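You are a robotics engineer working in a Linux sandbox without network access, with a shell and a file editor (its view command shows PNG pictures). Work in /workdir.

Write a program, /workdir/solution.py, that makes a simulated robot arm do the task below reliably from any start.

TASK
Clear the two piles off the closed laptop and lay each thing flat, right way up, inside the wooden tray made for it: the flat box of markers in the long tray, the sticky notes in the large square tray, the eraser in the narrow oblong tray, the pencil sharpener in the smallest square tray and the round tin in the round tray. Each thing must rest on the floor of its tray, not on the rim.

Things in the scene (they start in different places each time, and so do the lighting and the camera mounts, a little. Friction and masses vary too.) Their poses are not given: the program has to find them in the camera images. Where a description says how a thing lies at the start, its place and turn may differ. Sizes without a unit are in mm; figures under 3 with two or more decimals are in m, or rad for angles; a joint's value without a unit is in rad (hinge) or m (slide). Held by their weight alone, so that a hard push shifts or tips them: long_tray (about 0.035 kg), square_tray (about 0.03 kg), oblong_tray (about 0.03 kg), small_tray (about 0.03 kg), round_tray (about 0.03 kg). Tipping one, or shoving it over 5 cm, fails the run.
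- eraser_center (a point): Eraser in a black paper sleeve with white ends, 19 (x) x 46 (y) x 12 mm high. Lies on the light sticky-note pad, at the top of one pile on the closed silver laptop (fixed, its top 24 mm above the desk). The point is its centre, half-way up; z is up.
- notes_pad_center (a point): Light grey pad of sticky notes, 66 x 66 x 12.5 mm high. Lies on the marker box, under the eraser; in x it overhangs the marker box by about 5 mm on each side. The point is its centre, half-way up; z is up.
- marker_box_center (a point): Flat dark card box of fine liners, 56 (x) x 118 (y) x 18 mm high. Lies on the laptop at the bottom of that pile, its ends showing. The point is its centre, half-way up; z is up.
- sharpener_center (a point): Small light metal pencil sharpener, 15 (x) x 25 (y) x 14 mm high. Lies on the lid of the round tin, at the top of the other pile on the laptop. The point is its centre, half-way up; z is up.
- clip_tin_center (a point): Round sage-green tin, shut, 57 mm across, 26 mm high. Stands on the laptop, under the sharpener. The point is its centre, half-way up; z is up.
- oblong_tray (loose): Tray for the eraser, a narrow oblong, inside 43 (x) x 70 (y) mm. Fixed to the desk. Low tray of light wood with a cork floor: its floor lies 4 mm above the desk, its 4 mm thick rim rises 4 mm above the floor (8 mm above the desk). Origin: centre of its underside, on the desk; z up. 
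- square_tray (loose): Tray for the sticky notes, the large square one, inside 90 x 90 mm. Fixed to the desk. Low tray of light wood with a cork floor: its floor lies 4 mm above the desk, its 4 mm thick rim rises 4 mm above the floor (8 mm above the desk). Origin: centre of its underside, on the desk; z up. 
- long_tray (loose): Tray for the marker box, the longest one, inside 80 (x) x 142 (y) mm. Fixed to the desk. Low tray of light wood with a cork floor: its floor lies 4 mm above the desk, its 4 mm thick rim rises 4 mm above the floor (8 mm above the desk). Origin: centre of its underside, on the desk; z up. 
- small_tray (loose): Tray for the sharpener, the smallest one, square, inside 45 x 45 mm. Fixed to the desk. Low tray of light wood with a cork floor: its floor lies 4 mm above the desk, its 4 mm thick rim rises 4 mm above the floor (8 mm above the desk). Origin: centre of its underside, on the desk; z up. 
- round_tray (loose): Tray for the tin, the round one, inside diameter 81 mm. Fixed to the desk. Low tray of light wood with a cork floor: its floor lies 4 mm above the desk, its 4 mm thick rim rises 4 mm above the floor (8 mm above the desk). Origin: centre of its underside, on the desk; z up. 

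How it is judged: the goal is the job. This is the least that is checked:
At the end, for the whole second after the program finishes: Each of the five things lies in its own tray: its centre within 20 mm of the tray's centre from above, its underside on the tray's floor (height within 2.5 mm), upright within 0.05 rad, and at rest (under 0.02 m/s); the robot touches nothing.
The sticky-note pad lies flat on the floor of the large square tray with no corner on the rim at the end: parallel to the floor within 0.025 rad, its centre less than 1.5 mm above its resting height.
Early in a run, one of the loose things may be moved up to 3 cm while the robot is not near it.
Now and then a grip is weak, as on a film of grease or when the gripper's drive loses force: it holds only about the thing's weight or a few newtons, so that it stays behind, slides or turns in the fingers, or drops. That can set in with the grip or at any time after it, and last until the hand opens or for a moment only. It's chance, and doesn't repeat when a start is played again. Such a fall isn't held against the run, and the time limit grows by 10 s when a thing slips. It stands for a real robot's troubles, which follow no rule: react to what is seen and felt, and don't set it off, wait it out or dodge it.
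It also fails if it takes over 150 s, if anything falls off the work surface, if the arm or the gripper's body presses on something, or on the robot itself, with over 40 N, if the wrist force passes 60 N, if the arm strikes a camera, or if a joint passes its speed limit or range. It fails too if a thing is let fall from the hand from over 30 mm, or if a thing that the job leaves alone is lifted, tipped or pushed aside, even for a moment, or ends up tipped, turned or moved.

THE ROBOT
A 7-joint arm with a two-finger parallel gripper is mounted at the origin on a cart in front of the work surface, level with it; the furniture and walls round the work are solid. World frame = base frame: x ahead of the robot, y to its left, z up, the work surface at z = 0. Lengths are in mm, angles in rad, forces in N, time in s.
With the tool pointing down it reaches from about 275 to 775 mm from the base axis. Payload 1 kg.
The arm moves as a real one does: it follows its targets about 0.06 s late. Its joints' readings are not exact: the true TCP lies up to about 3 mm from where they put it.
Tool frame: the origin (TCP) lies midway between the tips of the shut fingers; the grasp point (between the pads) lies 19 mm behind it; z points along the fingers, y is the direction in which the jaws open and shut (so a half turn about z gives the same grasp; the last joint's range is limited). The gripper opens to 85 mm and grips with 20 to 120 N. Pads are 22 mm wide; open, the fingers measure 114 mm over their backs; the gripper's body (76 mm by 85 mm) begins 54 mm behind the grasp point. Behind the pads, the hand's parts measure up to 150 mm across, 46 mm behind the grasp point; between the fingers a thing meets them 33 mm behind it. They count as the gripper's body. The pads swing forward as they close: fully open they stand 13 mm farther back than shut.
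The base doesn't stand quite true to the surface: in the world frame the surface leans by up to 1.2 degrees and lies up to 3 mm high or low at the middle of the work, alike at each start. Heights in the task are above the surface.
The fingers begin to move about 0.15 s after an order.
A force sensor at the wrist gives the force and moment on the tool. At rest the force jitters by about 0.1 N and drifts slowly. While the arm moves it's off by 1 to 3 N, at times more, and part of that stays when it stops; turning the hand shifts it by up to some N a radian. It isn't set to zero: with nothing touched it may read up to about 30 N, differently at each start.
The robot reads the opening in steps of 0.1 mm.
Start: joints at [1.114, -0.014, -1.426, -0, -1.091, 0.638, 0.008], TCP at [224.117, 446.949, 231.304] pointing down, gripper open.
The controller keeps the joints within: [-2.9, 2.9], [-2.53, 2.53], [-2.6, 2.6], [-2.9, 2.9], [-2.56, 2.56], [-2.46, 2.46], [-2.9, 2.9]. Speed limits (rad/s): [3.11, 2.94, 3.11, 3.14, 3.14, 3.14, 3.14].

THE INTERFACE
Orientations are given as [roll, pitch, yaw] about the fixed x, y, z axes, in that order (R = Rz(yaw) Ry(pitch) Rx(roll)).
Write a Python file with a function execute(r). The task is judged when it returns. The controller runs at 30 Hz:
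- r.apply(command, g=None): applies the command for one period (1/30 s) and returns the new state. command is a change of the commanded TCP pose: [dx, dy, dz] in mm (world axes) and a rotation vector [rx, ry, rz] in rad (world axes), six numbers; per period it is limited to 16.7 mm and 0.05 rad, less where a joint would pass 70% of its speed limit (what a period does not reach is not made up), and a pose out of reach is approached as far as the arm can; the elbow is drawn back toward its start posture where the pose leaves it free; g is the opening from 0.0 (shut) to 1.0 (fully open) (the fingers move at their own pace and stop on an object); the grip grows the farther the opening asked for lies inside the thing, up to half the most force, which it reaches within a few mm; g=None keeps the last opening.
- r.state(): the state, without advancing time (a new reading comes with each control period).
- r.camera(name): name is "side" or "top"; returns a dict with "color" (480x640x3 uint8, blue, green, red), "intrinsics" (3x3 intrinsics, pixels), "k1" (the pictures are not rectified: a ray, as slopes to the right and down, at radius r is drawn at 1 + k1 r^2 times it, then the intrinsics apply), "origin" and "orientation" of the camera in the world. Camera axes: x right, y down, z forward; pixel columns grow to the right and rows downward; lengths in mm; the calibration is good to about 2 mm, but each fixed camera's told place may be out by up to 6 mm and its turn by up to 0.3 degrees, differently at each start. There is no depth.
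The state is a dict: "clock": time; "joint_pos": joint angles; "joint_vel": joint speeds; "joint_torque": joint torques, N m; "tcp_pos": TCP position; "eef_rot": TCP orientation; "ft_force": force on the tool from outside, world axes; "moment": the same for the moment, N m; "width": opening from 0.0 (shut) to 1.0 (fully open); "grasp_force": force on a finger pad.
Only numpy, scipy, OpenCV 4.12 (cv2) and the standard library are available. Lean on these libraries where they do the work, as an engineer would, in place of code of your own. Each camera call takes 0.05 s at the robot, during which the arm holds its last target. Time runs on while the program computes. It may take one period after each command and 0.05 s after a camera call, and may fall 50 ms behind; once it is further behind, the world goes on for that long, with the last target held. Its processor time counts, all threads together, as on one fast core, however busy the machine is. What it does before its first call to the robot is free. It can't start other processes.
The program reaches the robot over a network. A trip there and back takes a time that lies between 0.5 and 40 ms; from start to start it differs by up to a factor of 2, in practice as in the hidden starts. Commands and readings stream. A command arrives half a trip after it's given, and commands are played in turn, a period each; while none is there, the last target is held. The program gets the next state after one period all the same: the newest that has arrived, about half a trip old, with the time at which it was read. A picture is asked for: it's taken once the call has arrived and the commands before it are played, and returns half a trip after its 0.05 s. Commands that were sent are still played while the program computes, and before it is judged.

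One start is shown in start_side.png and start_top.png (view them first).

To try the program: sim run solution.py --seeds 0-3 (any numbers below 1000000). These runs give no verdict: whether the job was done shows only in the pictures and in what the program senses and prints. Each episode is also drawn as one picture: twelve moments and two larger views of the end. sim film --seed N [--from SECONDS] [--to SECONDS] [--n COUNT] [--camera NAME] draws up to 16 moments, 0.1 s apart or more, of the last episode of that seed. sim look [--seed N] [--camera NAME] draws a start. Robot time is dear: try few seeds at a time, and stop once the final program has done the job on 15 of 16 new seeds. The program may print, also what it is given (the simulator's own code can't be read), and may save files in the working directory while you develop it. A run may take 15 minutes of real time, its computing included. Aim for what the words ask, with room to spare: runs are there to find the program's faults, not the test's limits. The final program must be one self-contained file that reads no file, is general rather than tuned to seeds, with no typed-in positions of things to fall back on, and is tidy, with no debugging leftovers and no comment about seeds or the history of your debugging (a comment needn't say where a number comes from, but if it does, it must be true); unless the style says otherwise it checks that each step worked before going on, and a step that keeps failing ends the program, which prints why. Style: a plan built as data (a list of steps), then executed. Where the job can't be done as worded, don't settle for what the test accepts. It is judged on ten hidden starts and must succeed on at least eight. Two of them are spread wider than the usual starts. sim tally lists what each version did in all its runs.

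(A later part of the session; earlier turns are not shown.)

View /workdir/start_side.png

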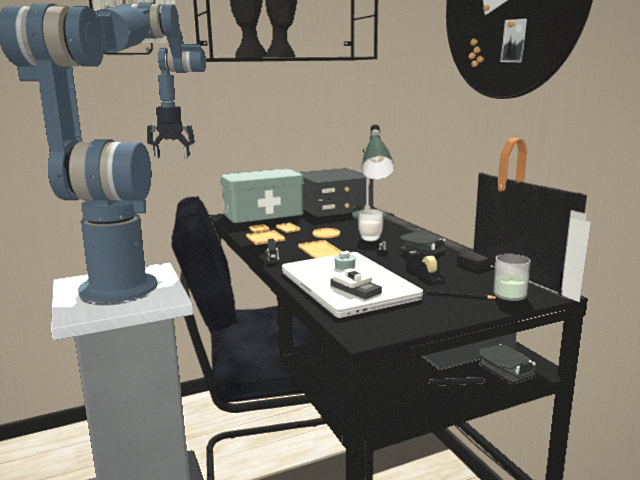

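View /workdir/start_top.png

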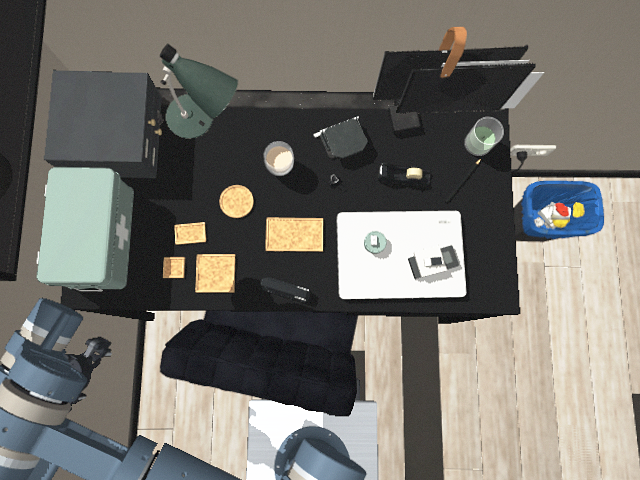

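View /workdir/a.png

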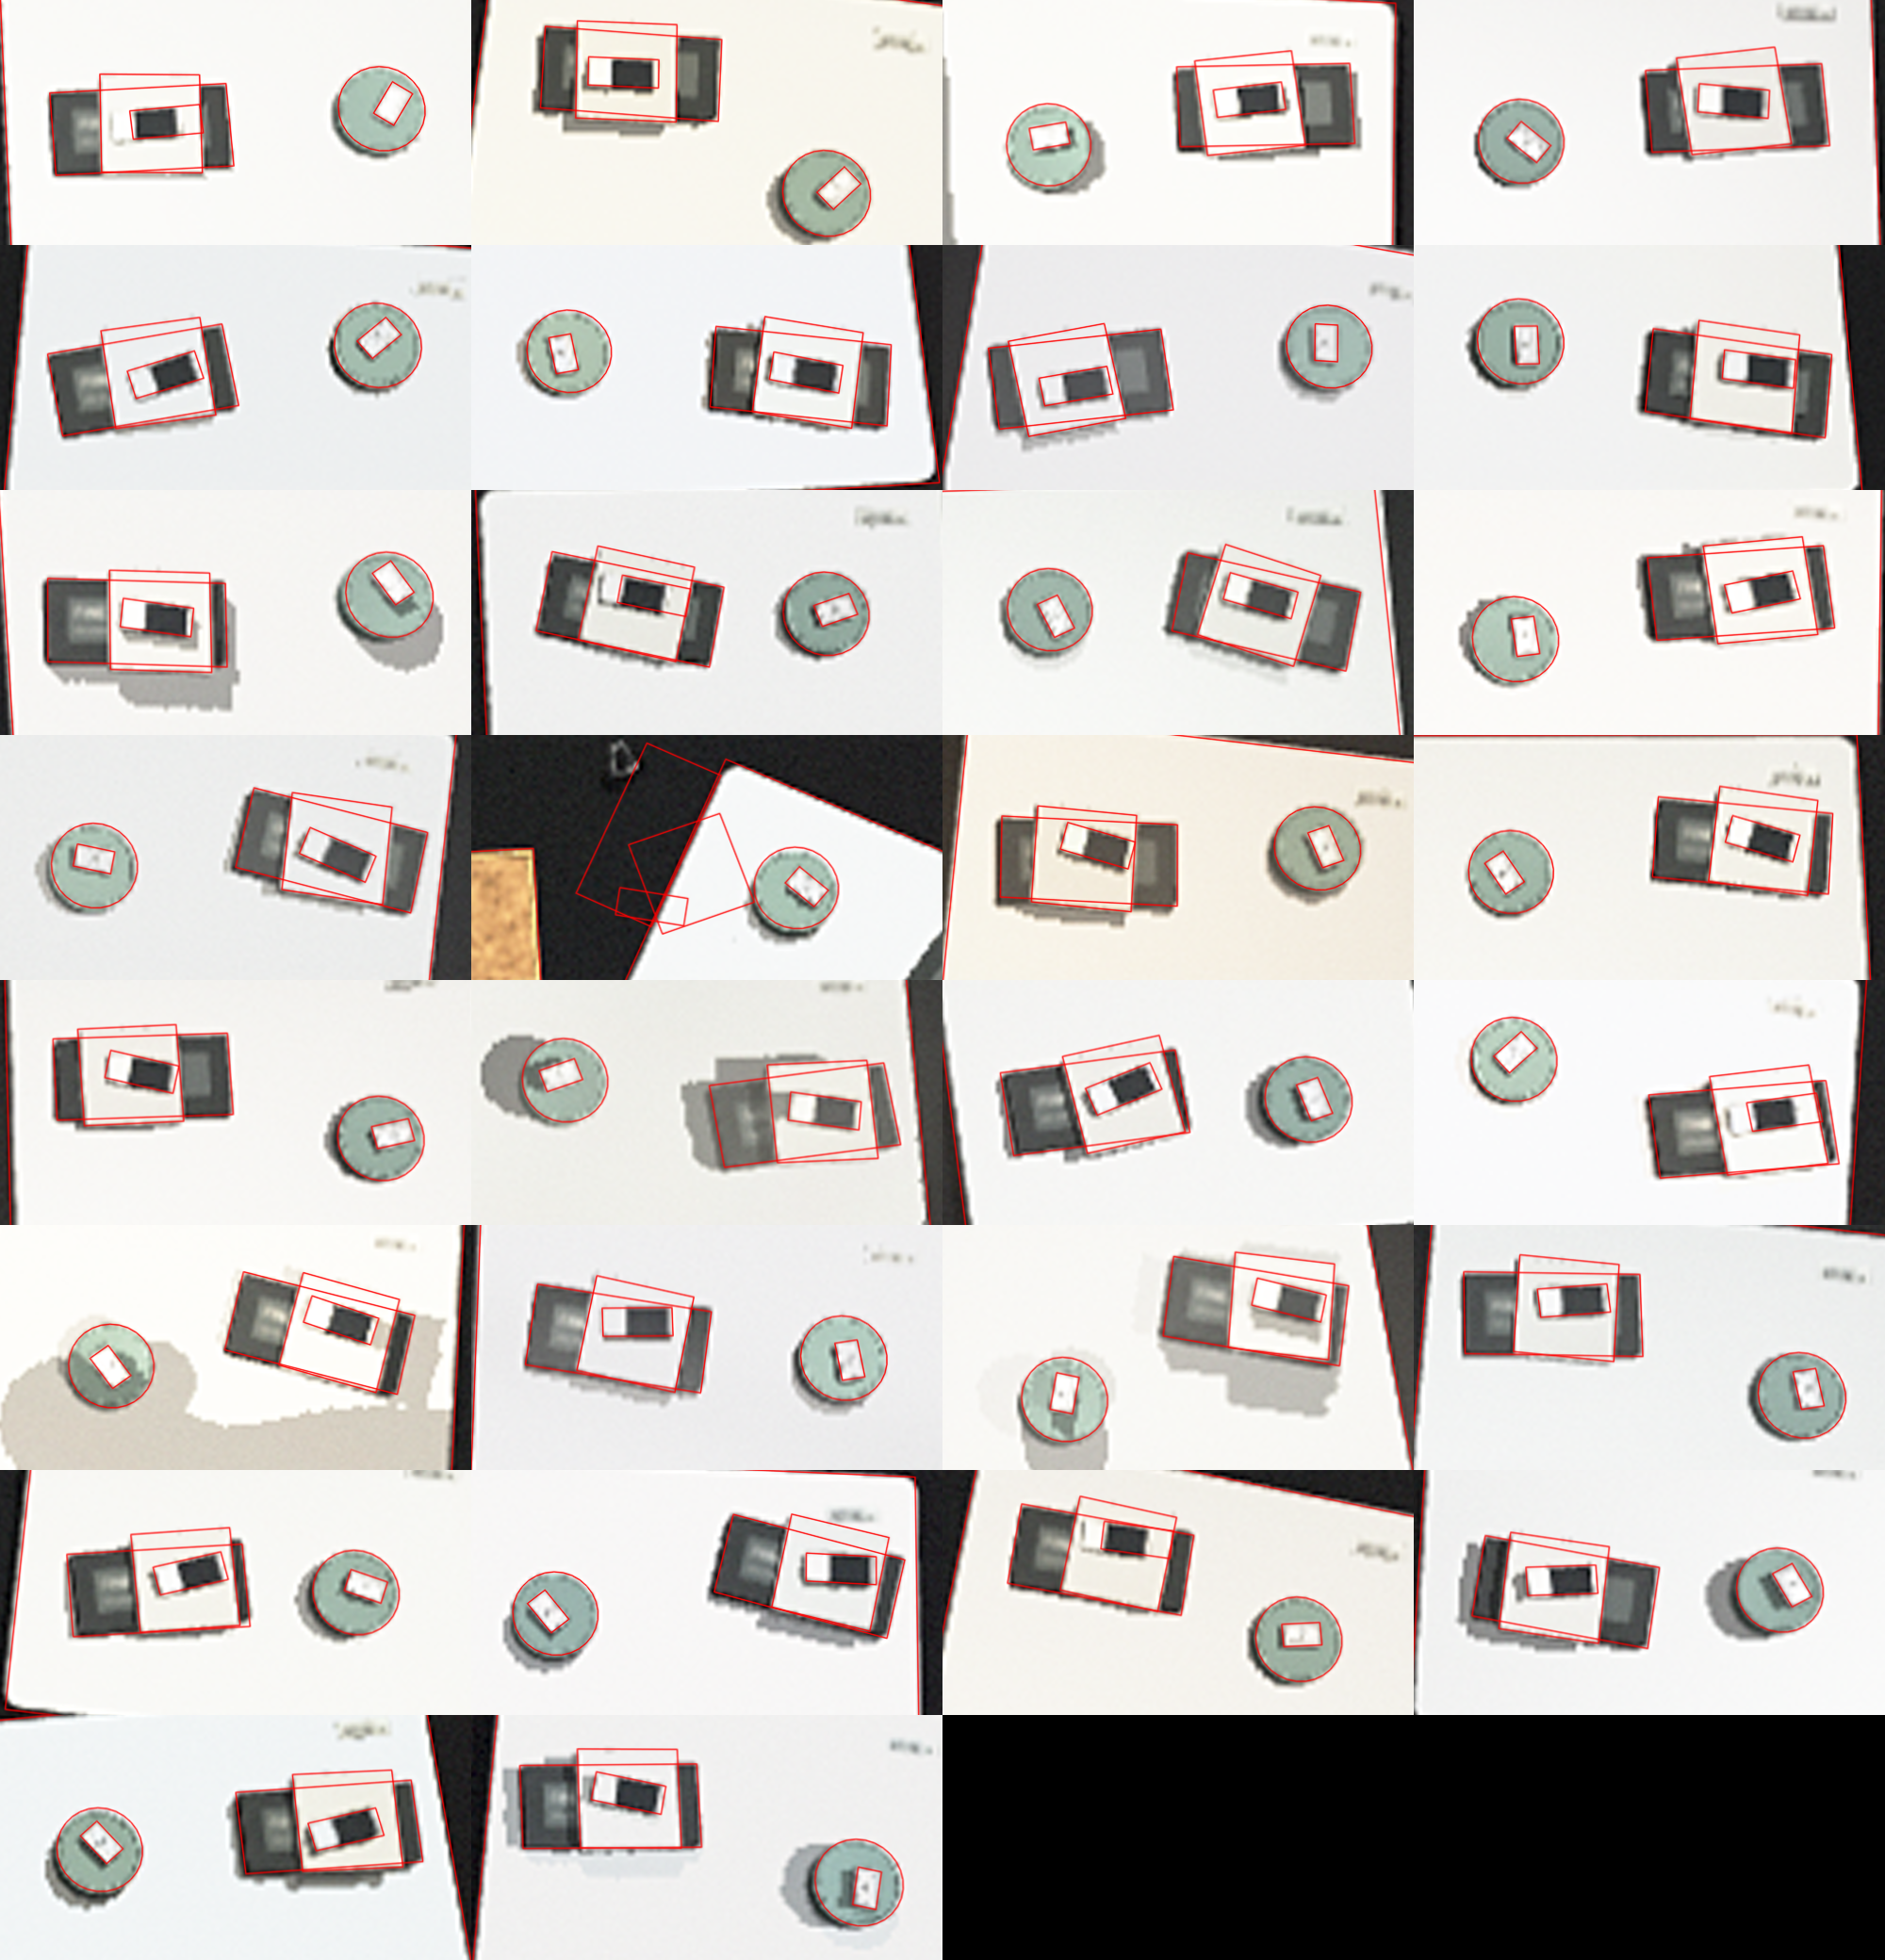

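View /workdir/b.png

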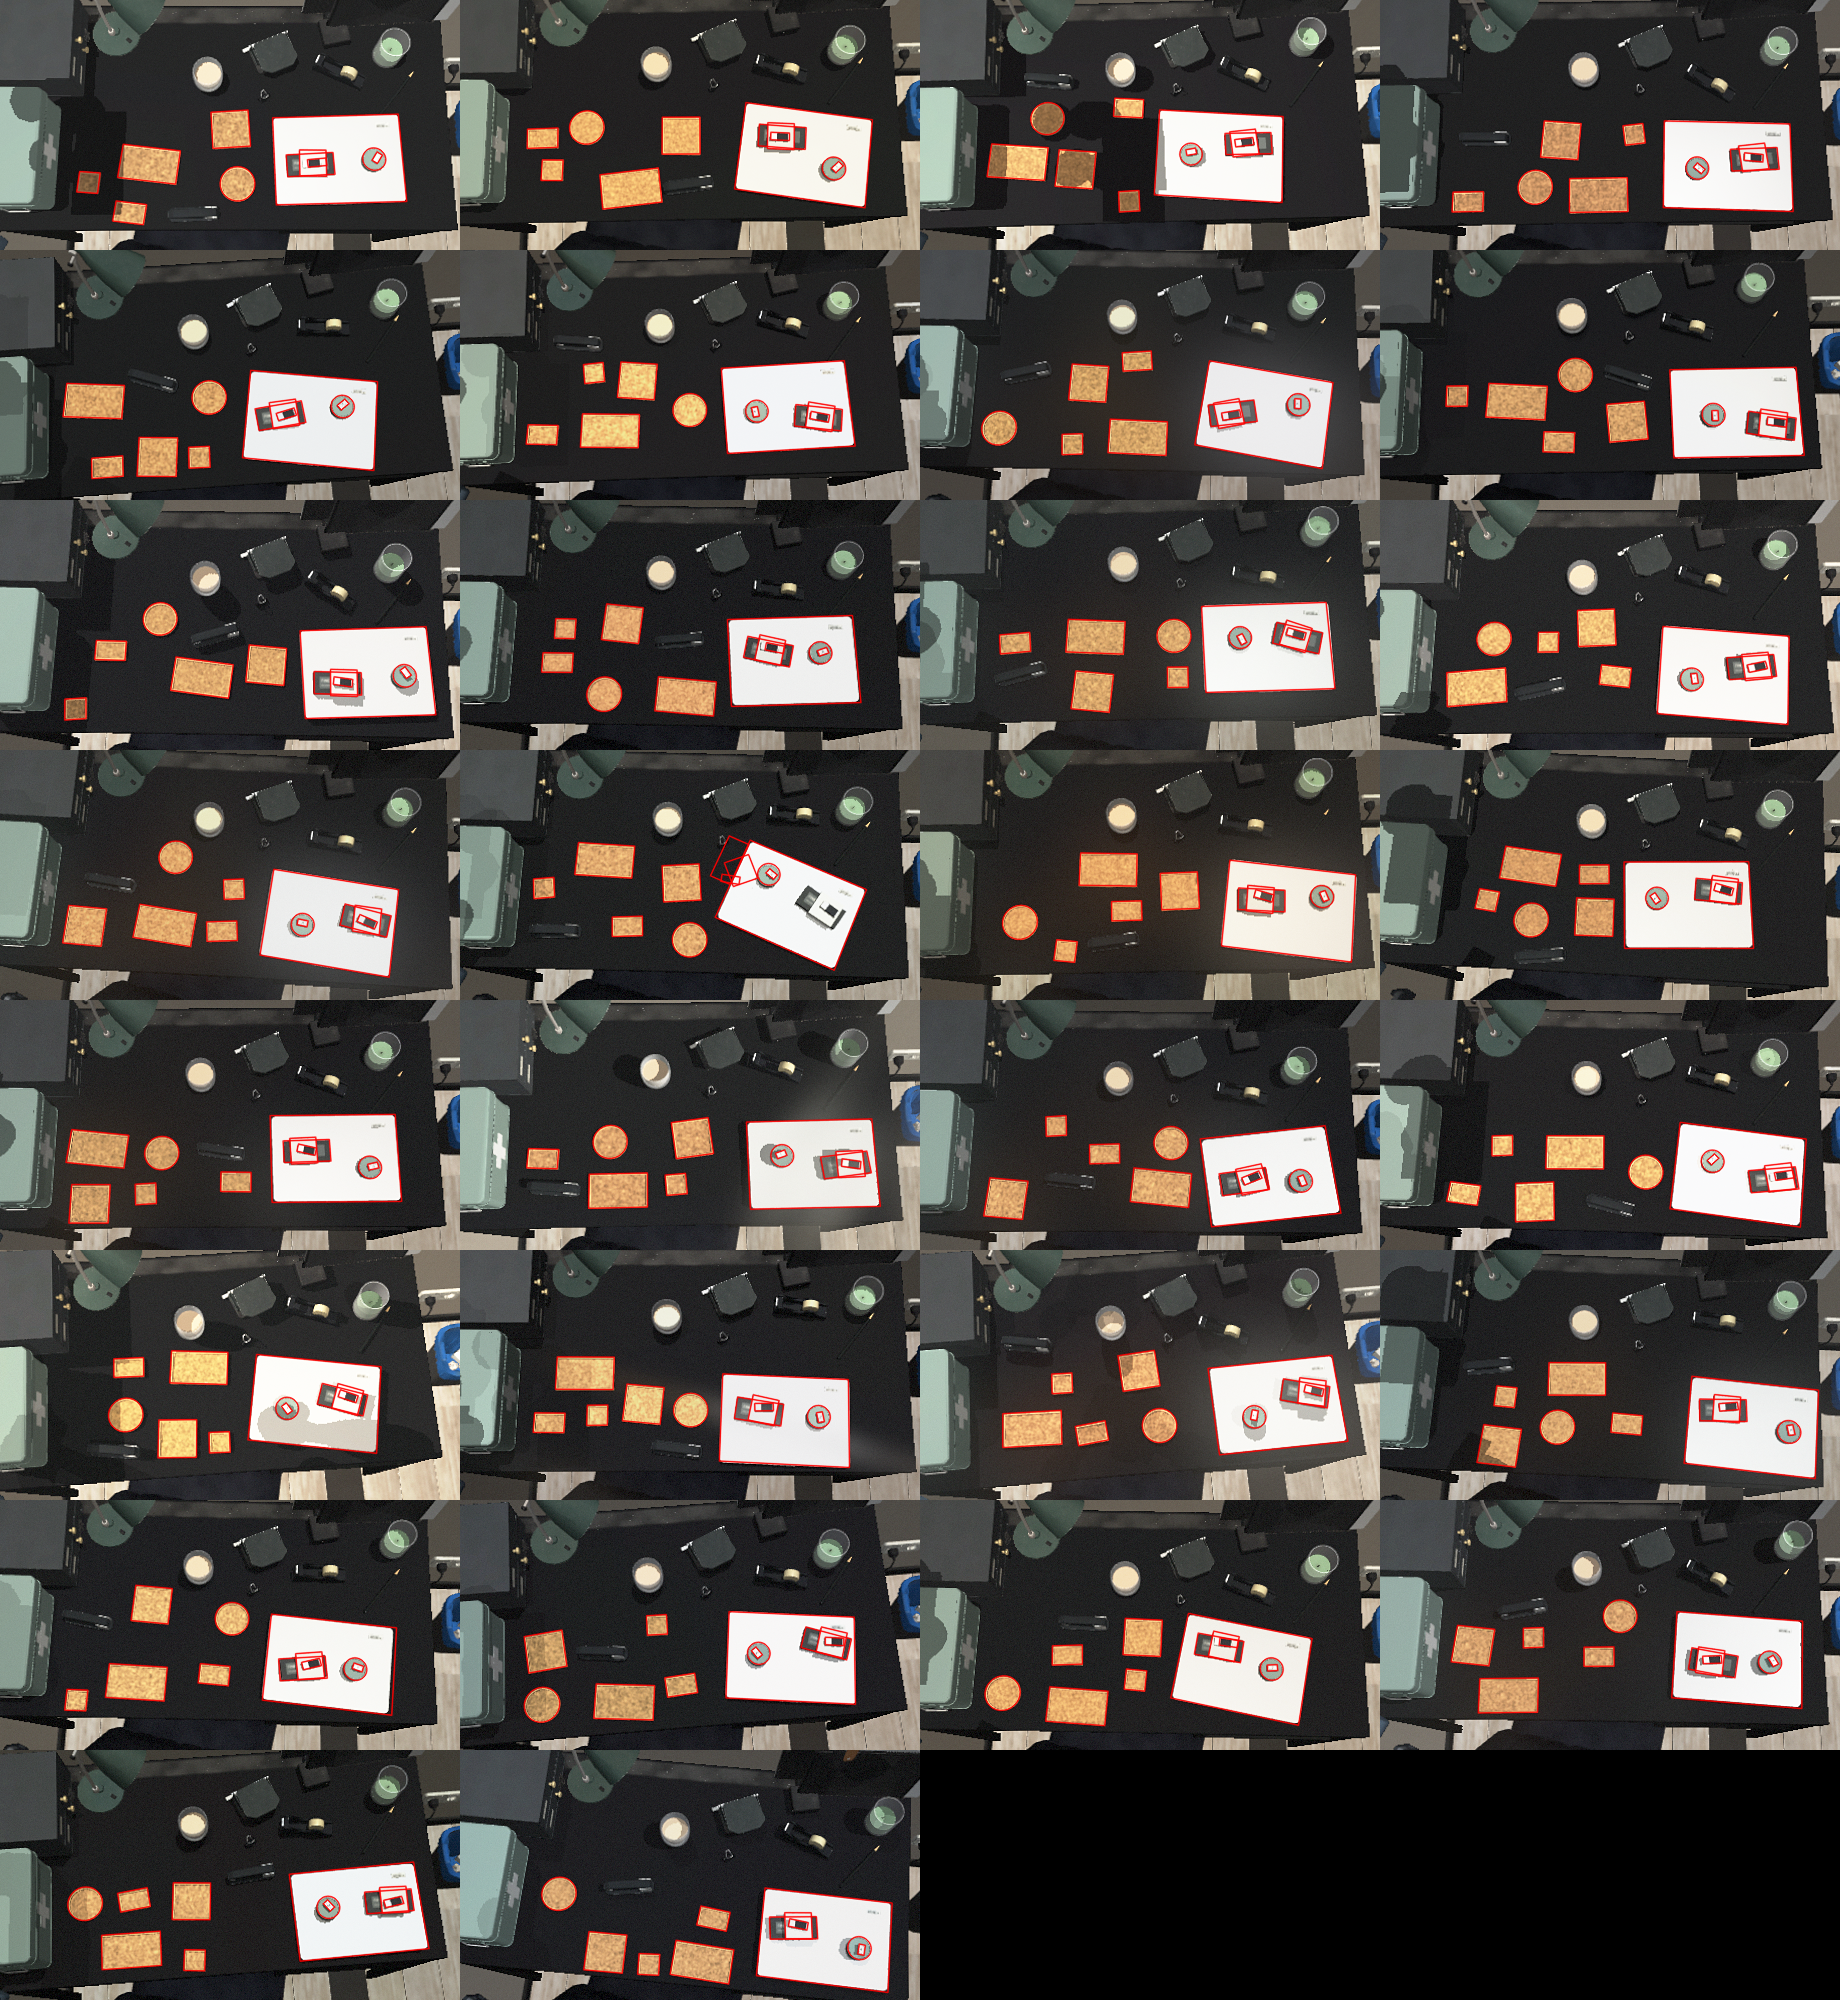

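```bash
cd /workdir; cat > ed.py <<'E'
def sub(*pairs,fn='solution.py'):
    s=open(fn).read()
    for a,b in zip(pairs[::2],pairs[1::2]):
        assert s.count(a)==1,(s.count(a),a);s=s.replace(a,b)
    open(fn,'w').write(s)
def between(a,b,new,fn='solution.py'):
    s=open(fn).read();i=s.index(a);j=s.index(b,i) if b else len(s)
    open(fn,'w').write(s[:i]+new+s[j:])
E
cat > e1.py <<'E'
from ed import *
sub("np.minimum(g - r, g - (r + b) / 2)","(g - 0.65 * r - 0.35 * b) * (1 - wood)")
between("    def sample(","    def along_ray",'''    def pixels(self, xy, height):
        rays = (self.desk.point(xy, height) - self.origin) @ self.axes
        slopes = rays[..., :2] / rays[..., 2:]
        slopes *= 1 + self.k1 * (slopes[..., :1] ** 2 + slopes[..., 1:] ** 2)
        return (slopes * np.diag(self.intrinsics)[:2] + self.intrinsics[:2, 2]).astype(np.float32)

    def sample(self, image, xy, height):
        """An image's values at a two-dimensional array of places."""
        return cv2.remap(image, self.pixels(xy, height), None, cv2.INTER_LINEAR)

    def silhouette(self, body, margin=0.0):
        """An image that is 1 where the body appears."""
        points = body.footprint(-margin, spacing=5)
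        corners = np.vstack([self.pixels(points, height) for height in (body.base, body.top)])
        mask = np.zeros(self.image.shape[:2], np.float32)
        return cv2.fillConvexPoly(mask, np.rint(cv2.convexHull(corners)).astype(np.int32), 1)

''')
sub("yaws, weight=None):","yaws, masks=None):",
"""weight, an image,
        limits which pixels count.""","""masks, two images,
        limit which pixels count toward each half.""",
"counts = 1 if weight is None else self.sample(weight, places, guess.top)","counts = cv2.split(self.sample(cv2.merge(masks), places, guess.top)) if masks else (1, 1)",
"evidence * counts","evidence * counts[is_edge]",
"base, reach, weight=None","base, reach, masks=None","yaws, weight)\n        return self.refine(rough, 1.5 * cell, weight)","yaws, masks)\n        return self.refine(rough, 1.5 * cell, masks)",
"body, reach, weight=None","body, reach, masks=None","100), yaws, weight)","100), yaws, masks)")
between("def find_all",None,'''def find_all(picture):
    """The laptop, the trays and the two piles, as a dict from shape to body."""
    laptop = sure(picture.find(LAPTOP, WORK_CENTRE, 0, WORK_HALF))
    trays = [sure(picture.find(shape, WORK_CENTRE, 0, WORK_HALF)) for shape in TRAY_OF.values()]

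    def on(below, shape, reach, masks=None):
        return sure(picture.find(shape, below.xy, below.top, reach, masks), COVERED_MATCH)

    lid = picture.silhouette(laptop)
    box = on(laptop, BOX, 160, (lid, lid))
    pad = on(box, PAD, 45)
    # The pad's edges must not be taken for those of the eraser's white end.
    pad_edge = picture.silhouette(pad, 4) - picture.silhouette(pad, -7)
    eraser = on(pad, ERASER, 40, (np.ones_like(lid), 1 - pad_edge))
    tin = on(laptop, TIN, 160, (lid, lid))
    sharpener = on(tin, SHARPENER, 30)
    return {body.shape: body for body in (laptop, *trays, box, pad, eraser, tin, sharpener)}


# ---------------------------------------------------------------- the hand

MAX_OPENING = 85.0
DOWN = Rotation.from_euler("x", PI)


def tip_setback(opening):
    """How far the fingertips, which swing on an arc, stand behind the TCP."""
    link, inward = 57.2, 5.9
    return np.sqrt(link ** 2 - inward ** 2) - np.sqrt(link ** 2 - (opening / 2 - inward) ** 2)


def hand_points(gripping, opened):
    """Points on the hand as it works between two openings, from between its fingertips.

    Columns: along the jaws' travel, across it, up.
    """
    share, inner, outer = opened / MAX_OPENING, gripping / 2, opened / 2
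    knuckle = (63 + 12 * np.sqrt(share), 18, 85 - 33 * share)
    outline = np.array([(inner + 2, 11, 0), (outer + 8, 11, 0), (outer + 15, 14, 37), knuckle,
                        (knuckle[0], 18, 95), (30, 30, 95), (0, 38, 70)])
    along = np.linspace(0, len(outline) - 1, 25)
    points = np.stack([np.interp(along, range(len(outline)), column) for column in outline.T], 1)
    return np.vstack([points * [a, b, 1] for a in (-1, 1) for b in (-1, 0, 1)])


def pointing_down(jaws, slope=(0, 0)):
    """Tool orientation square to a slope, with the jaws travelling along a bearing."""
    return lean(slope) * Rotation.from_euler("z", jaws + PI / 2) * DOWN


def bearing(xy):
    return np.arctan2(xy[1], xy[0])


class Clearance:
    """Rates how near the hand would come to what stands on the desk."""

    LOW_CLUTTER = 55.0        # dark things, such as the stapler, are no taller

    def __init__(self, picture, bodies):
        self.picture, self.bodies = picture, bodies
        unknown = sum(picture.silhouette(body, 5) for body in bodies.values()) == 0
        value = cv2.GaussianBlur(picture.image.max(axis=2), (0, 0), 0.7)
        above_desk = cv2.morphologyEx(value, cv2.MORPH_TOPHAT, np.ones((21, 21), np.uint8))
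        blob = np.ones((5, 5), np.uint8)
        green = colour_maps(cv2.blur(picture.image, (3, 3)), "green")[1] * (value > 50)
        tall = cv2.morphologyEx(np.uint8(unknown & ((value > 105) | (green > 0.9))),
                                cv2.MORPH_OPEN, blob)
        low = np.uint8(unknown & (above_desk > 20))
        pixel = picture.origin[2] / picture.intrinsics[0, 0]
        self.gaps = pixel * cv2.merge([cv2.distanceTransform(1 - mask, cv2.DIST_L2, 5)
                                       - cv2.distanceTransform(mask, cv2.DIST_L2, 5)
                                       for mask in (tall, low)])

    def cost(self, held, hand, xy, height, jaws):
        """Zero with room to spare; grows by the mm as the hand comes nearer."""
        places, heights = xy + hand[:, :2] @ turn(jaws).T, height + hand[:, 2]
        tall, low = self.picture.sample(self.gaps, places[None], heights[None])[0].T
        low = np.maximum(low, heights - self.LOW_CLUTTER)
        known = min(np.maximum(body.distance(places), 2 * (heights - body.top) + 4).min()
                    for body in self.bodies.values() if body.shape is not held)
        return max(0, 15 - tall.min()) + 0.5 * max(0, 8 - low.min()) + 2 * max(0, 5 - known)


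@dataclass
class Grasp:
    """One way to take a thing and to lay it down. Points are between the fingertips."""
    width: float
    opening: float
    lift: float               # of the fingertips above the thing's underside
    pick: np.ndarray
    pick_jaws: float
    place: np.ndarray
    place_jaws: float


RELEASE_GAP = 7.0             # how much wider than the thing the jaws open in the tray


def choose_grasp(body, target, clearance):
    """The grasp that keeps the hand clearest at both ends, with the least fuss."""
    shape = body.shape
    lift = max(4.5, 0.3 * shape.size[2])          # keeps the fingertips above the rim
    sides = np.arange(0, PI, PI / 12 if shape.round else PI / 2)

    def turns(xy, angle, step):
        """The equivalent jaw bearings that the last joint can reach."""
        angles = angle % step + np.arange(-2 * PI, PI, step)
        return angles[(np.abs(angles + PI / 2 - bearing(xy)) < 2.6) & (np.abs(angles) < 2.9)]

    options = []
    for side in sides:
        lengthwise = side > 0 and shape.size[0] != shape.size[1]
        width = shape.size[int(lengthwise)]
        if width > MAX_OPENING - 10:
            continue
        releasing = hand_points(width, width + RELEASE_GAP)
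        for offset in (0, -15, 15, -30, 30) if shape is BOX else (0,):
            picks, places = [], []
            for jaws, spare in product(turns(body.xy, body.yaw + side, PI), (22, 12)):
                xy, opening = body.xy + turn(jaws) @ [0, offset], min(width + spare, MAX_OPENING)
                cost = clearance.cost(shape, hand_points(width, opening), xy, body.base + lift, jaws)
                picks.append((cost + 0.3 * abs(jaws) - 0.3 * spare, opening, xy, jaws))
            step = PI / 12 if shape.round else target.shape.symmetry
            for jaws, nudge in product(turns(target.xy, target.yaw + side, step), (0, -4, 4)):
                xy = target.xy + turn(jaws) @ [nudge, offset]
                cost = clearance.cost(shape, releasing, xy, TRAY_FLOOR + lift, jaws)
                places.append((cost + 0.4 * abs(nudge), xy, jaws))
            for pick, place in product(picks, places):
                twist = abs(pick[-1] - place[-1])
                if twist < 2.9:
                    cost = pick[0] + place[0] + 0.5 * twist + 3 * lengthwise + 0.25 * abs(offset)
                    options.append((cost, Grasp(width, pick[1], lift, *pick[2:], *place[1:])))
    return min(options, key=lambda option: option[0])[1]


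# ---------------------------------------------------------------- the arm

class Arm:
    """Smooth moves, guarded descents and the gripper."""

    SPEED, ACCELERATION, TURN_RATE = 460.0, 900.0, 1.35
    TOUCH_FORCE = 3.0

    def __init__(self, robot):
        self.robot = robot
        self.state = robot.state()
        self.position, self.rotation = self.measured()      # the target last sent
        self.order = MAX_OPENING

    def measured(self):
        return np.array(self.state["tcp_pos"]), Rotation.from_euler("xyz", self.state["eef_rot"])

    @property
    def opening(self):
        return self.state["width"] * MAX_OPENING

    def step(self, position, rotation):
        change = np.r_[position - self.position, (rotation * self.rotation.inv()).as_rotvec()]
        if np.abs(change[:3]).max() < 1.2 and np.abs(change[3:]).max() < 0.002:
            # Nearly still: make up for what the controller's limits may have cut off.
            # Small errors are left to the joint servos, which hunt if they are hurried.
            at, facing = self.measured()
            error = np.r_[position - at, (rotation * facing.inv()).as_rotvec()]
            slack = np.array([3, 3, 6, 0.012, 0.012, 0.012])
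            change += 0.08 * (error - np.clip(error, -slack, slack))
        self.position, self.rotation = position, rotation
        self.state = self.robot.apply(change, self.order / MAX_OPENING)

    def wait(self, seconds):
        for _ in range(round(seconds / PERIOD)):
            self.step(self.position, self.rotation)

    def move(self, *poses, speed=SPEED, watch=None):
        """Pass by (position, rotation) pairs on straight legs with rounded corners."""
        legs, begin, end = [], 0.0, 0.0
        start = previous = self.position, self.rotation
        for pose in poses:
            travel, twist = pose[0] - previous[0], (pose[1] * previous[1].inv()).as_rotvec()
            length, angle = np.linalg.norm(travel), np.linalg.norm(twist)
            duration = max(1.5 * length / speed, np.sqrt(7 * length / self.ACCELERATION),
                           1.5 * angle / self.TURN_RATE, np.sqrt(1.5 * angle), PERIOD)
            legs.append((begin, duration, travel, twist))
            begin, end, previous = (begin + duration - min(0.35, duration / 3),
                                    max(end, begin + duration), pose)
        phases = np.linspace(0, 1, 301)
        progress = np.cumsum(1 - np.cos(PI * np.minimum(1, 3 * np.minimum(phases, 1 - phases))))
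        for time in np.arange(PERIOD, end + PERIOD, PERIOD):
            position, rotation = start
            for begin, duration, travel, twist in legs:
                share = np.interp((time - begin) / duration, phases, progress / progress[-1])
                position = position + share * travel
                rotation = Rotation.from_rotvec(share * twist) * rotation
            self.step(position, rotation)
            if watch:
                watch()

    def raised(self, z):
        """The present pose, lifted to z if it is lower."""
        return np.r_[self.position[:2], max(z, self.position[2])], self.rotation

    def descend(self, slow_z, last_z, creep, watch=None):
        """Go down, creeping below slow_z, until last_z or a touch. True on a touch."""
        speed, forces = 0.0, [self.state["ft_force"][2]] * 4
        while self.position[2] > last_z - 3:
            speed = min(speed + 12, 120, creep + 3.5 * max(0, self.position[2] - slow_z))
            self.step(self.position - speed * PERIOD * UP, self.rotation)
            forces.append(self.state["ft_force"][2])
            if forces[-1] - np.median(forces[-24:-3]) > self.TOUCH_FORCE + speed / 30:
                self.step(self.position + 1.5 * UP, self.rotation)
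                return True
            if watch:
                watch()
            if self.state["tcp_pos"][2] - 0.09 * speed <= last_z:
                break
        return False

    def set_jaws(self, opening):
        """Order an opening and wait until the fingers stand; give way if they press down."""
        self.order = float(np.clip(opening, 0, MAX_OPENING))
        unloaded, openings = self.state["ft_force"][2], []
        while len(openings) < 10 or (np.ptp(openings[-4:]) > 0.25 and len(openings) < 60):
            pressing = self.state["ft_force"][2] - unloaded > 15
            self.step(self.position + pressing * UP, self.rotation)
            openings.append(self.opening)


# ---------------------------------------------------------------- the job

PARK = (np.array([210.0, 215.0, 230.0]), pointing_down(0))     # out of the top camera's way
TRAVEL_Z = 140.0              # of the empty hand on its way to and from the park pose
CARRY_HEIGHT = 76.0           # of a carried thing's underside: clears the piles and the stapler
SQUEEZE = 9.0                 # how far inside the thing the jaws are ordered


class Job:
    """What is known about the scene, and the steps that PLAN refers to."""

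    def __init__(self, robot):
        self.robot, self.arm, self.desk = robot, Arm(robot), Desk()
        self.camera_shift = np.zeros(2)
        self.picture = None
        self.bodies = {}

    def photograph(self):
        return Picture([self.robot.camera("top") for _ in range(2)], self.desk, self.camera_shift)

    def park(self):
        self.arm.move(self.arm.raised(TRAVEL_Z), PARK)

    def free_spots(self, inset):
        """Points on the laptop, and how far each is from the piles."""
        spots = self.bodies[LAPTOP].footprint(inset, spacing=10)
        return spots, np.min([self.bodies[shape].distance(spots) for shape in TRAY_OF], axis=0)

    def survey(self):
        """Find everything in a picture with the arm out of the way."""
        if self.picture:
            self.park()
        self.picture = self.photograph()
        self.bodies = find_all(self.picture)

    def feel_desk(self):
        """Find the desk's plane by touching the laptop at three places far apart."""
        spots, room = self.free_spots(inset=18)
        spots = cv2.convexHull(spots[room > 50].astype(np.float32))[:, 0]
        triangle = max(combinations(spots, 3), key=lambda three: cv2.contourArea(np.array(three)))
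        arm, lid, doubt = self.arm, LAPTOP.size[2], 9.0
        self.desk.touched.clear()
        arm.order = 0.0
        for xy in sorted(triangle, key=lambda spot: -spot[1]):
            z = self.desk.z(xy) + lid
            arm.move(arm.raised(z + 55), (np.r_[xy, z + 55], pointing_down(0)))
            touched = arm.descend(z + doubt, z - 14, creep=8)
            point = arm.measured()[0]
            if not touched or point[2] > z + 12:
                self.survey()
                raise StepFailed("the laptop's lid was not felt at its height")
            self.desk.add(point - lid * UP)
            doubt = 5.0

    def align_camera(self):
        """Show the shut fingertips against the laptop and take out the camera's offset."""
        arm, laptop, height = self.arm, self.bodies[LAPTOP], 85.0
        spots, room = self.free_spots(inset=35)
        spot = spots[np.argmax(np.minimum(room, 55) - 0.05 * np.linalg.norm(spots, axis=1))]
        xy = self.picture.along_ray(spot, laptop.top, height)
        heading = bearing(xy) + PI / 2
        tilt = Rotation.from_rotvec(0.7 * np.r_[turn(bearing(xy))[:, 0], 0])
        arm.move(arm.raised(height),
                 (self.desk.point(xy, height), tilt * pointing_down(heading - PI)))
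        arm.wait(0.4)
        picture = self.photograph()
        arm.wait(PERIOD)
        tcp, rotation = arm.measured()
        # The upper finger's back hides the lower finger and makes the outline.
        end = tcp + rotation.apply([0, 7.5, 0])
        height = end[2] - self.desk.z(end)
        expected = end[:2] - FINGERTIP.size[1] / 2 * turn(heading)[:, 0]
        guess = Body(FINGERTIP, expected, heading - PI / 2, height)
        seen = sure(picture.match(guess, 18, 0.5, [guess.yaw]), 0.7)
        self.camera_shift = self.camera_shift + expected - seen.xy

    def track(self, shape, changes):
        """Find a thing again, where it was last or where the picture has changed."""
        picture, last = self.picture, self.bodies[shape]
        mask = np.maximum(changes, picture.silhouette(last, 8))
        found = picture.find(shape, last.xy, last.base, 20, (mask, mask))
        if found.score < 0.68:
            anywhere = picture.find(shape, WORK_CENTRE, last.base, WORK_HALF, (mask, mask))
            found = max(found, anywhere, key=lambda body: body.score)
        others = [body for body in self.bodies.values() if body.shape is not shape]
        for _ in range(2):
            settled = resting(found, others)
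            found = replace(settled, xy=picture.along_ray(found.xy, found.top, settled.top))
        return replace(found, xy=found.xy + found.slope * shape.size[2])

    def look(self, shape):
        """Park, then find the trays and the thing last handled again."""
        self.park()
        earlier, self.picture = self.picture, self.photograph()
        for target in TRAY_OF.values():
            self.bodies[target] = self.picture.find(target, self.bodies[target].xy, 0, 35)
        self.bodies[shape] = self.track(shape, self.picture.changes(earlier))

    def in_tray(self, shape):
        body, target = self.bodies[shape], self.bodies[TRAY_OF[shape]]
        return body.score >= GOOD_MATCH and target.distance(body.footprint()).max() < -RIM - 1

    def pick(self, body, grasp):
        arm = self.arm
        rotation = pointing_down(grasp.pick_jaws, self.desk.slope + body.slope)
        underside = self.desk.point(grasp.pick, body.base + (grasp.pick - body.xy) @ body.slope)
        tcp = underside - rotation.apply([0, 0, grasp.lift - tip_setback(grasp.width)])
        arm.order = grasp.opening
        arm.move((np.r_[tcp[:2], TRAVEL_Z], rotation), (tcp + 35 * UP, rotation))
        if arm.descend(tcp[2] + 2, tcp[2], creep=10) and arm.measured()[0][2] > tcp[2] + 4:
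            raise StepFailed(f"the fingers met something on the way to the {body.shape.name}")
        arm.set_jaws(grasp.width - SQUEEZE)
        if abs(arm.opening - grasp.width) > 4:
            arm.set_jaws(grasp.opening)
            raise StepFailed(f"the jaws did not close on the {body.shape.name} at its width")

    def place(self, body, grasp):
        arm, held = self.arm, self.arm.opening

        def watch():
            if arm.opening < held - 4:
                raise StepFailed(f"the {body.shape.name} slipped from the fingers")

        rotation = pointing_down(grasp.place_jaws, self.desk.slope)
        reach = grasp.lift - tip_setback(grasp.width)
        above = self.desk.point(grasp.place, CARRY_HEIGHT + reach)
        z = above[2] - CARRY_HEIGHT + TRAY_FLOOR
        arm.move(arm.raised(self.desk.z(grasp.pick) + CARRY_HEIGHT + reach), (above, rotation),
                 speed=330, watch=watch)
        arm.descend(z + 5, z - 3, creep=8, watch=watch)
        arm.set_jaws(held + RELEASE_GAP)
        self.bodies[body.shape] = replace(body, xy=self.bodies[TRAY_OF[body.shape]].xy,
                                          yaw=body.yaw + grasp.place_jaws - grasp.pick_jaws,
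                                          base=TRAY_FLOOR)

    def put_away(self, shape):
        """Bring a thing to its tray and see that it lies inside the rim."""
        if self.in_tray(shape):
            return
        body = self.bodies[shape]
        if not body.slope.any():
            body = self.bodies[shape] = self.picture.refine(body, 4)
        target = self.bodies[TRAY_OF[shape]]
        grasp = choose_grasp(sure(body), target, Clearance(self.picture, self.bodies))
        try:
            self.pick(body, grasp)
            self.place(body, grasp)
        finally:
            self.look(shape)
        if not self.in_tray(shape):
            raise StepFailed(f"the {shape.name} does not lie inside the {target.shape.name}")


@dataclass(frozen=True)
class Step:
    title: str
    action: object
    arguments: tuple = ()
    tries: int = 3


PLAN = [
    Step("find the things", Job.survey),
    Step("feel the desk's plane", Job.feel_desk),
    Step("align the camera", Job.align_camera),
    Step("find the things exactly", Job.survey),
    *(Step(f"put away the {shape.name}", Job.put_away, (shape,), tries=4)
      for shape in (ERASER, SHARPENER, PAD, TIN, BOX)),
]


def execute(r):
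    cv2.setNumThreads(1)
    job = Job(r)
    for step in PLAN:
        for _ in range(step.tries):
            try:
                step.action(job, *step.arguments)
                break
            except StepFailed as failure:
                print(f"{step.title}: {failure}")
        else:
            print(f"Stopped: could not {step.title} in {step.tries} tries.")
            job.park()
            return
    print("All five things lie in their trays.")
''')
sub("import product","import combinations, product","GOOD_MATCH = 0.5\n","GOOD_MATCH, COVERED_MATCH = 0.5, 0.35      # least scores of a thing in full and in part view\n",
"PILES = ((BOX, PAD, ERASER), (TIN, SHARPENER))      # bottom first\n","")
E
python3 e1.py; cat > wrap.py <<'E'

# ---- development recorder
import pickle as _pk,time as _t
np.set_printoptions(precision=1,suppress=True,linewidth=170)
_rec={'log':[],'looks':[]};_J=[None]
def _say(*a):print('%5.1f'%_J[0].arm.state['clock'],*a)
def _after(cls,n,f):
    o=getattr(cls,n)
    def w(s,*a,**k):
        v=o(s,*a,**k);f(s,v,*a,**k);return v
    setattr(cls,n,w)
    for i,p in enumerate(PLAN):
        if p.action is o:PLAN[i]=replace(p,action=w)
_after(Job,'__init__',lambda s,v,*a:_J.__setitem__(0,s))
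_after(Arm,'step',lambda s,v,*a:_rec['log'].append(np.r_[s.state['clock'],s.position,s.state['tcp_pos'],s.state['ft_force'],s.opening,s.order,s.state['grasp_force'],s.state['joint_pos']]))
_after(Arm,'descend',lambda s,v,a,b,**k:_say(' descend',v,'at',s.state['tcp_pos'],'slow %.1f last %.1f'%(a,b),'err',s.state['tcp_pos']-s.position))
_after(Arm,'set_jaws',lambda s,v,o:_say(' jaws %.1f -> %.1f F %.0f z %.1f'%(o,s.opening,s.state['grasp_force'],s.state['tcp_pos'][2])))
def _save(s,p,tag):
    _rec['looks'].append(dict(tag=tag,image=p.image.astype(np.float16),origin=p.origin,axes=p.axes,k1=p.k1,intrinsics=p.intrinsics,desk=(s.desk.centre,s.desk.slope),bodies={b.shape.name:(b.xy,b.yaw,b.base,b.score,b.slope) for b in s.bodies.values()}))
_after(Job,'photograph',lambda s,v:setattr(s,'_last',v))
_after(Job,'survey',lambda s,v:(_save(s,s.picture,'survey'),_say('survey',' '.join('%.2f'%b.score for b in s.bodies.values()))))
_after(Job,'align_camera',lambda s,v:(_save(s,s._last,'align'),_say('shift',s.camera_shift,'slope',s.desk.slope*1000,s.desk.centre)))
def _look(s,v,sh):
    _save(s,s.picture,sh.name);b,t=s.bodies[sh],s.bodies[TRAY_OF[sh]]
    _say('LOOK',sh.name,'score %.2f off'%b.score,b.xy-t.xy,'margin %.1f base %.1f'%(-RIM-t.distance(b.footprint()).max(),b.base),b.slope*100,'tray %.2f'%t.score)
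_after(Job,'look',_look)
_ex=execute
def execute(r):
    k=int(abs(r.state()['ft_force'][0])*1e6)%100000
    try:_ex(r)
    finally:
        _rec['side']=r.camera('side');print('rec',k);_pk.dump(_rec,open('data/run_%d.pkl'%k,'wb'))
E
OMP_NUM_THREADS=1 python3 t1.py | cut -c1-6,78-
```

View /workdir/a.png

```text
0.92s  marker 0.53 sticky 0.73 eraser 0.81 tin 0.68 sharpe 0.80
0.87s  marker 0.57 sticky 0.74 eraser 0.85 tin 0.67 sharpe 0.81
0.83s  marker 0.53 sticky 0.75 eraser 0.81 tin 0.71 sharpe 0.82
0.86s  marker 0.55 sticky 0.71 eraser 0.83 tin 0.69 sharpe 0.82
0.93s  marker 0.54 sticky 0.71 eraser 0.81 tin 0.68 sharpe 0.82
0.88s  marker 0.58 sticky 0.74 eraser 0.83 tin 0.66 sharpe 0.80
0.84s  marker 0.53 sticky 0.71 eraser 0.82 tin 0.60 sharpe 0.80
0.90s  marker 0.61 sticky 0.74 eraser 0.78 tin 0.65 sharpe 0.83
0.88s  marker 0.55 sticky 0.71 eraser 0.81 tin 0.60 sharpe 0.81
0.86s  marker 0.54 sticky 0.73 eraser 0.82 tin 0.68 sharpe 0.84
0.81s  marker 0.58 sticky 0.70 eraser 0.82 tin 0.64 sharpe 0.81
0.81s  marker 0.53 sticky 0.73 eraser 0.83 tin 0.67 sharpe 0.82
0.80s  marker 0.53 sticky 0.74 eraser 0.82 tin 0.70 sharpe 0.83
0.88s  marker 0.54 sticky 0.72 eraser 0.83 tin 0.69 sharpe 0.81
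0.81s  marker 0.55 sticky 0.74 eraser 0.78 tin 0.64 sharpe 0.80
0.86s  marker 0.58 sticky 0.72 eraser 0.79 tin 0.56 sharpe 0.81
0.82s  marker 0.55 sticky 0.73 eraser 0.82 tin 0.64 sharpe 0.81
0.80s  marker 0.57 sticky 0.73 eraser 0.78 tin 0.61 sharpe 0.81
0.83s  marker 0.45 sticky 0.72 eraser 0.78 tin 0.65 sharpe 0.81
0.76s  marker 0.54 sticky 0.70 eraser 0.81 tin 0.61 sharpe 0.83
0.79s  marker 0.50 sticky 0.71 eraser 0.78 tin 0.63 sharpe 0.82
0.82s  marker 0.53 sticky 0.73 eraser 0.81 tin 0.66 sharpe 0.84
0.81s  marker 0.54 sticky 0.73 eraser 0.81 tin 0.63 sharpe 0.81
0.80s  marker 0.49 sticky 0.76 eraser 0.77 tin 0.63 sharpe 0.83
0.79s  marker 0.53 sticky 0.69 eraser 0.82 tin 0.63 sharpe 0.82
0.77s  marker 0.52 sticky 0.71 eraser 0.82 tin 0.64 sharpe 0.83
0.80s  marker 0.58 sticky 0.73 eraser 0.83 tin 0.69 sharpe 0.85
0.79s  marker 0.59 sticky 0.73 eraser 0.81 tin 0.65 sharpe 0.81
0.77s  marker 0.53 sticky 0.71 eraser 0.83 tin 0.60 sharpe 0.84
0.77s  marker 0.57 sticky 0.74 eraser 0.81 tin 0.65 sharpe 0.85
0.78s  marker 0.57 sticky 0.72 eraser 0.80 tin 0.65 sharpe 0.82
0.80s  marker 0.57 sticky 0.73 eraser 0.83 tin 0.62 sharpe 0.83
```

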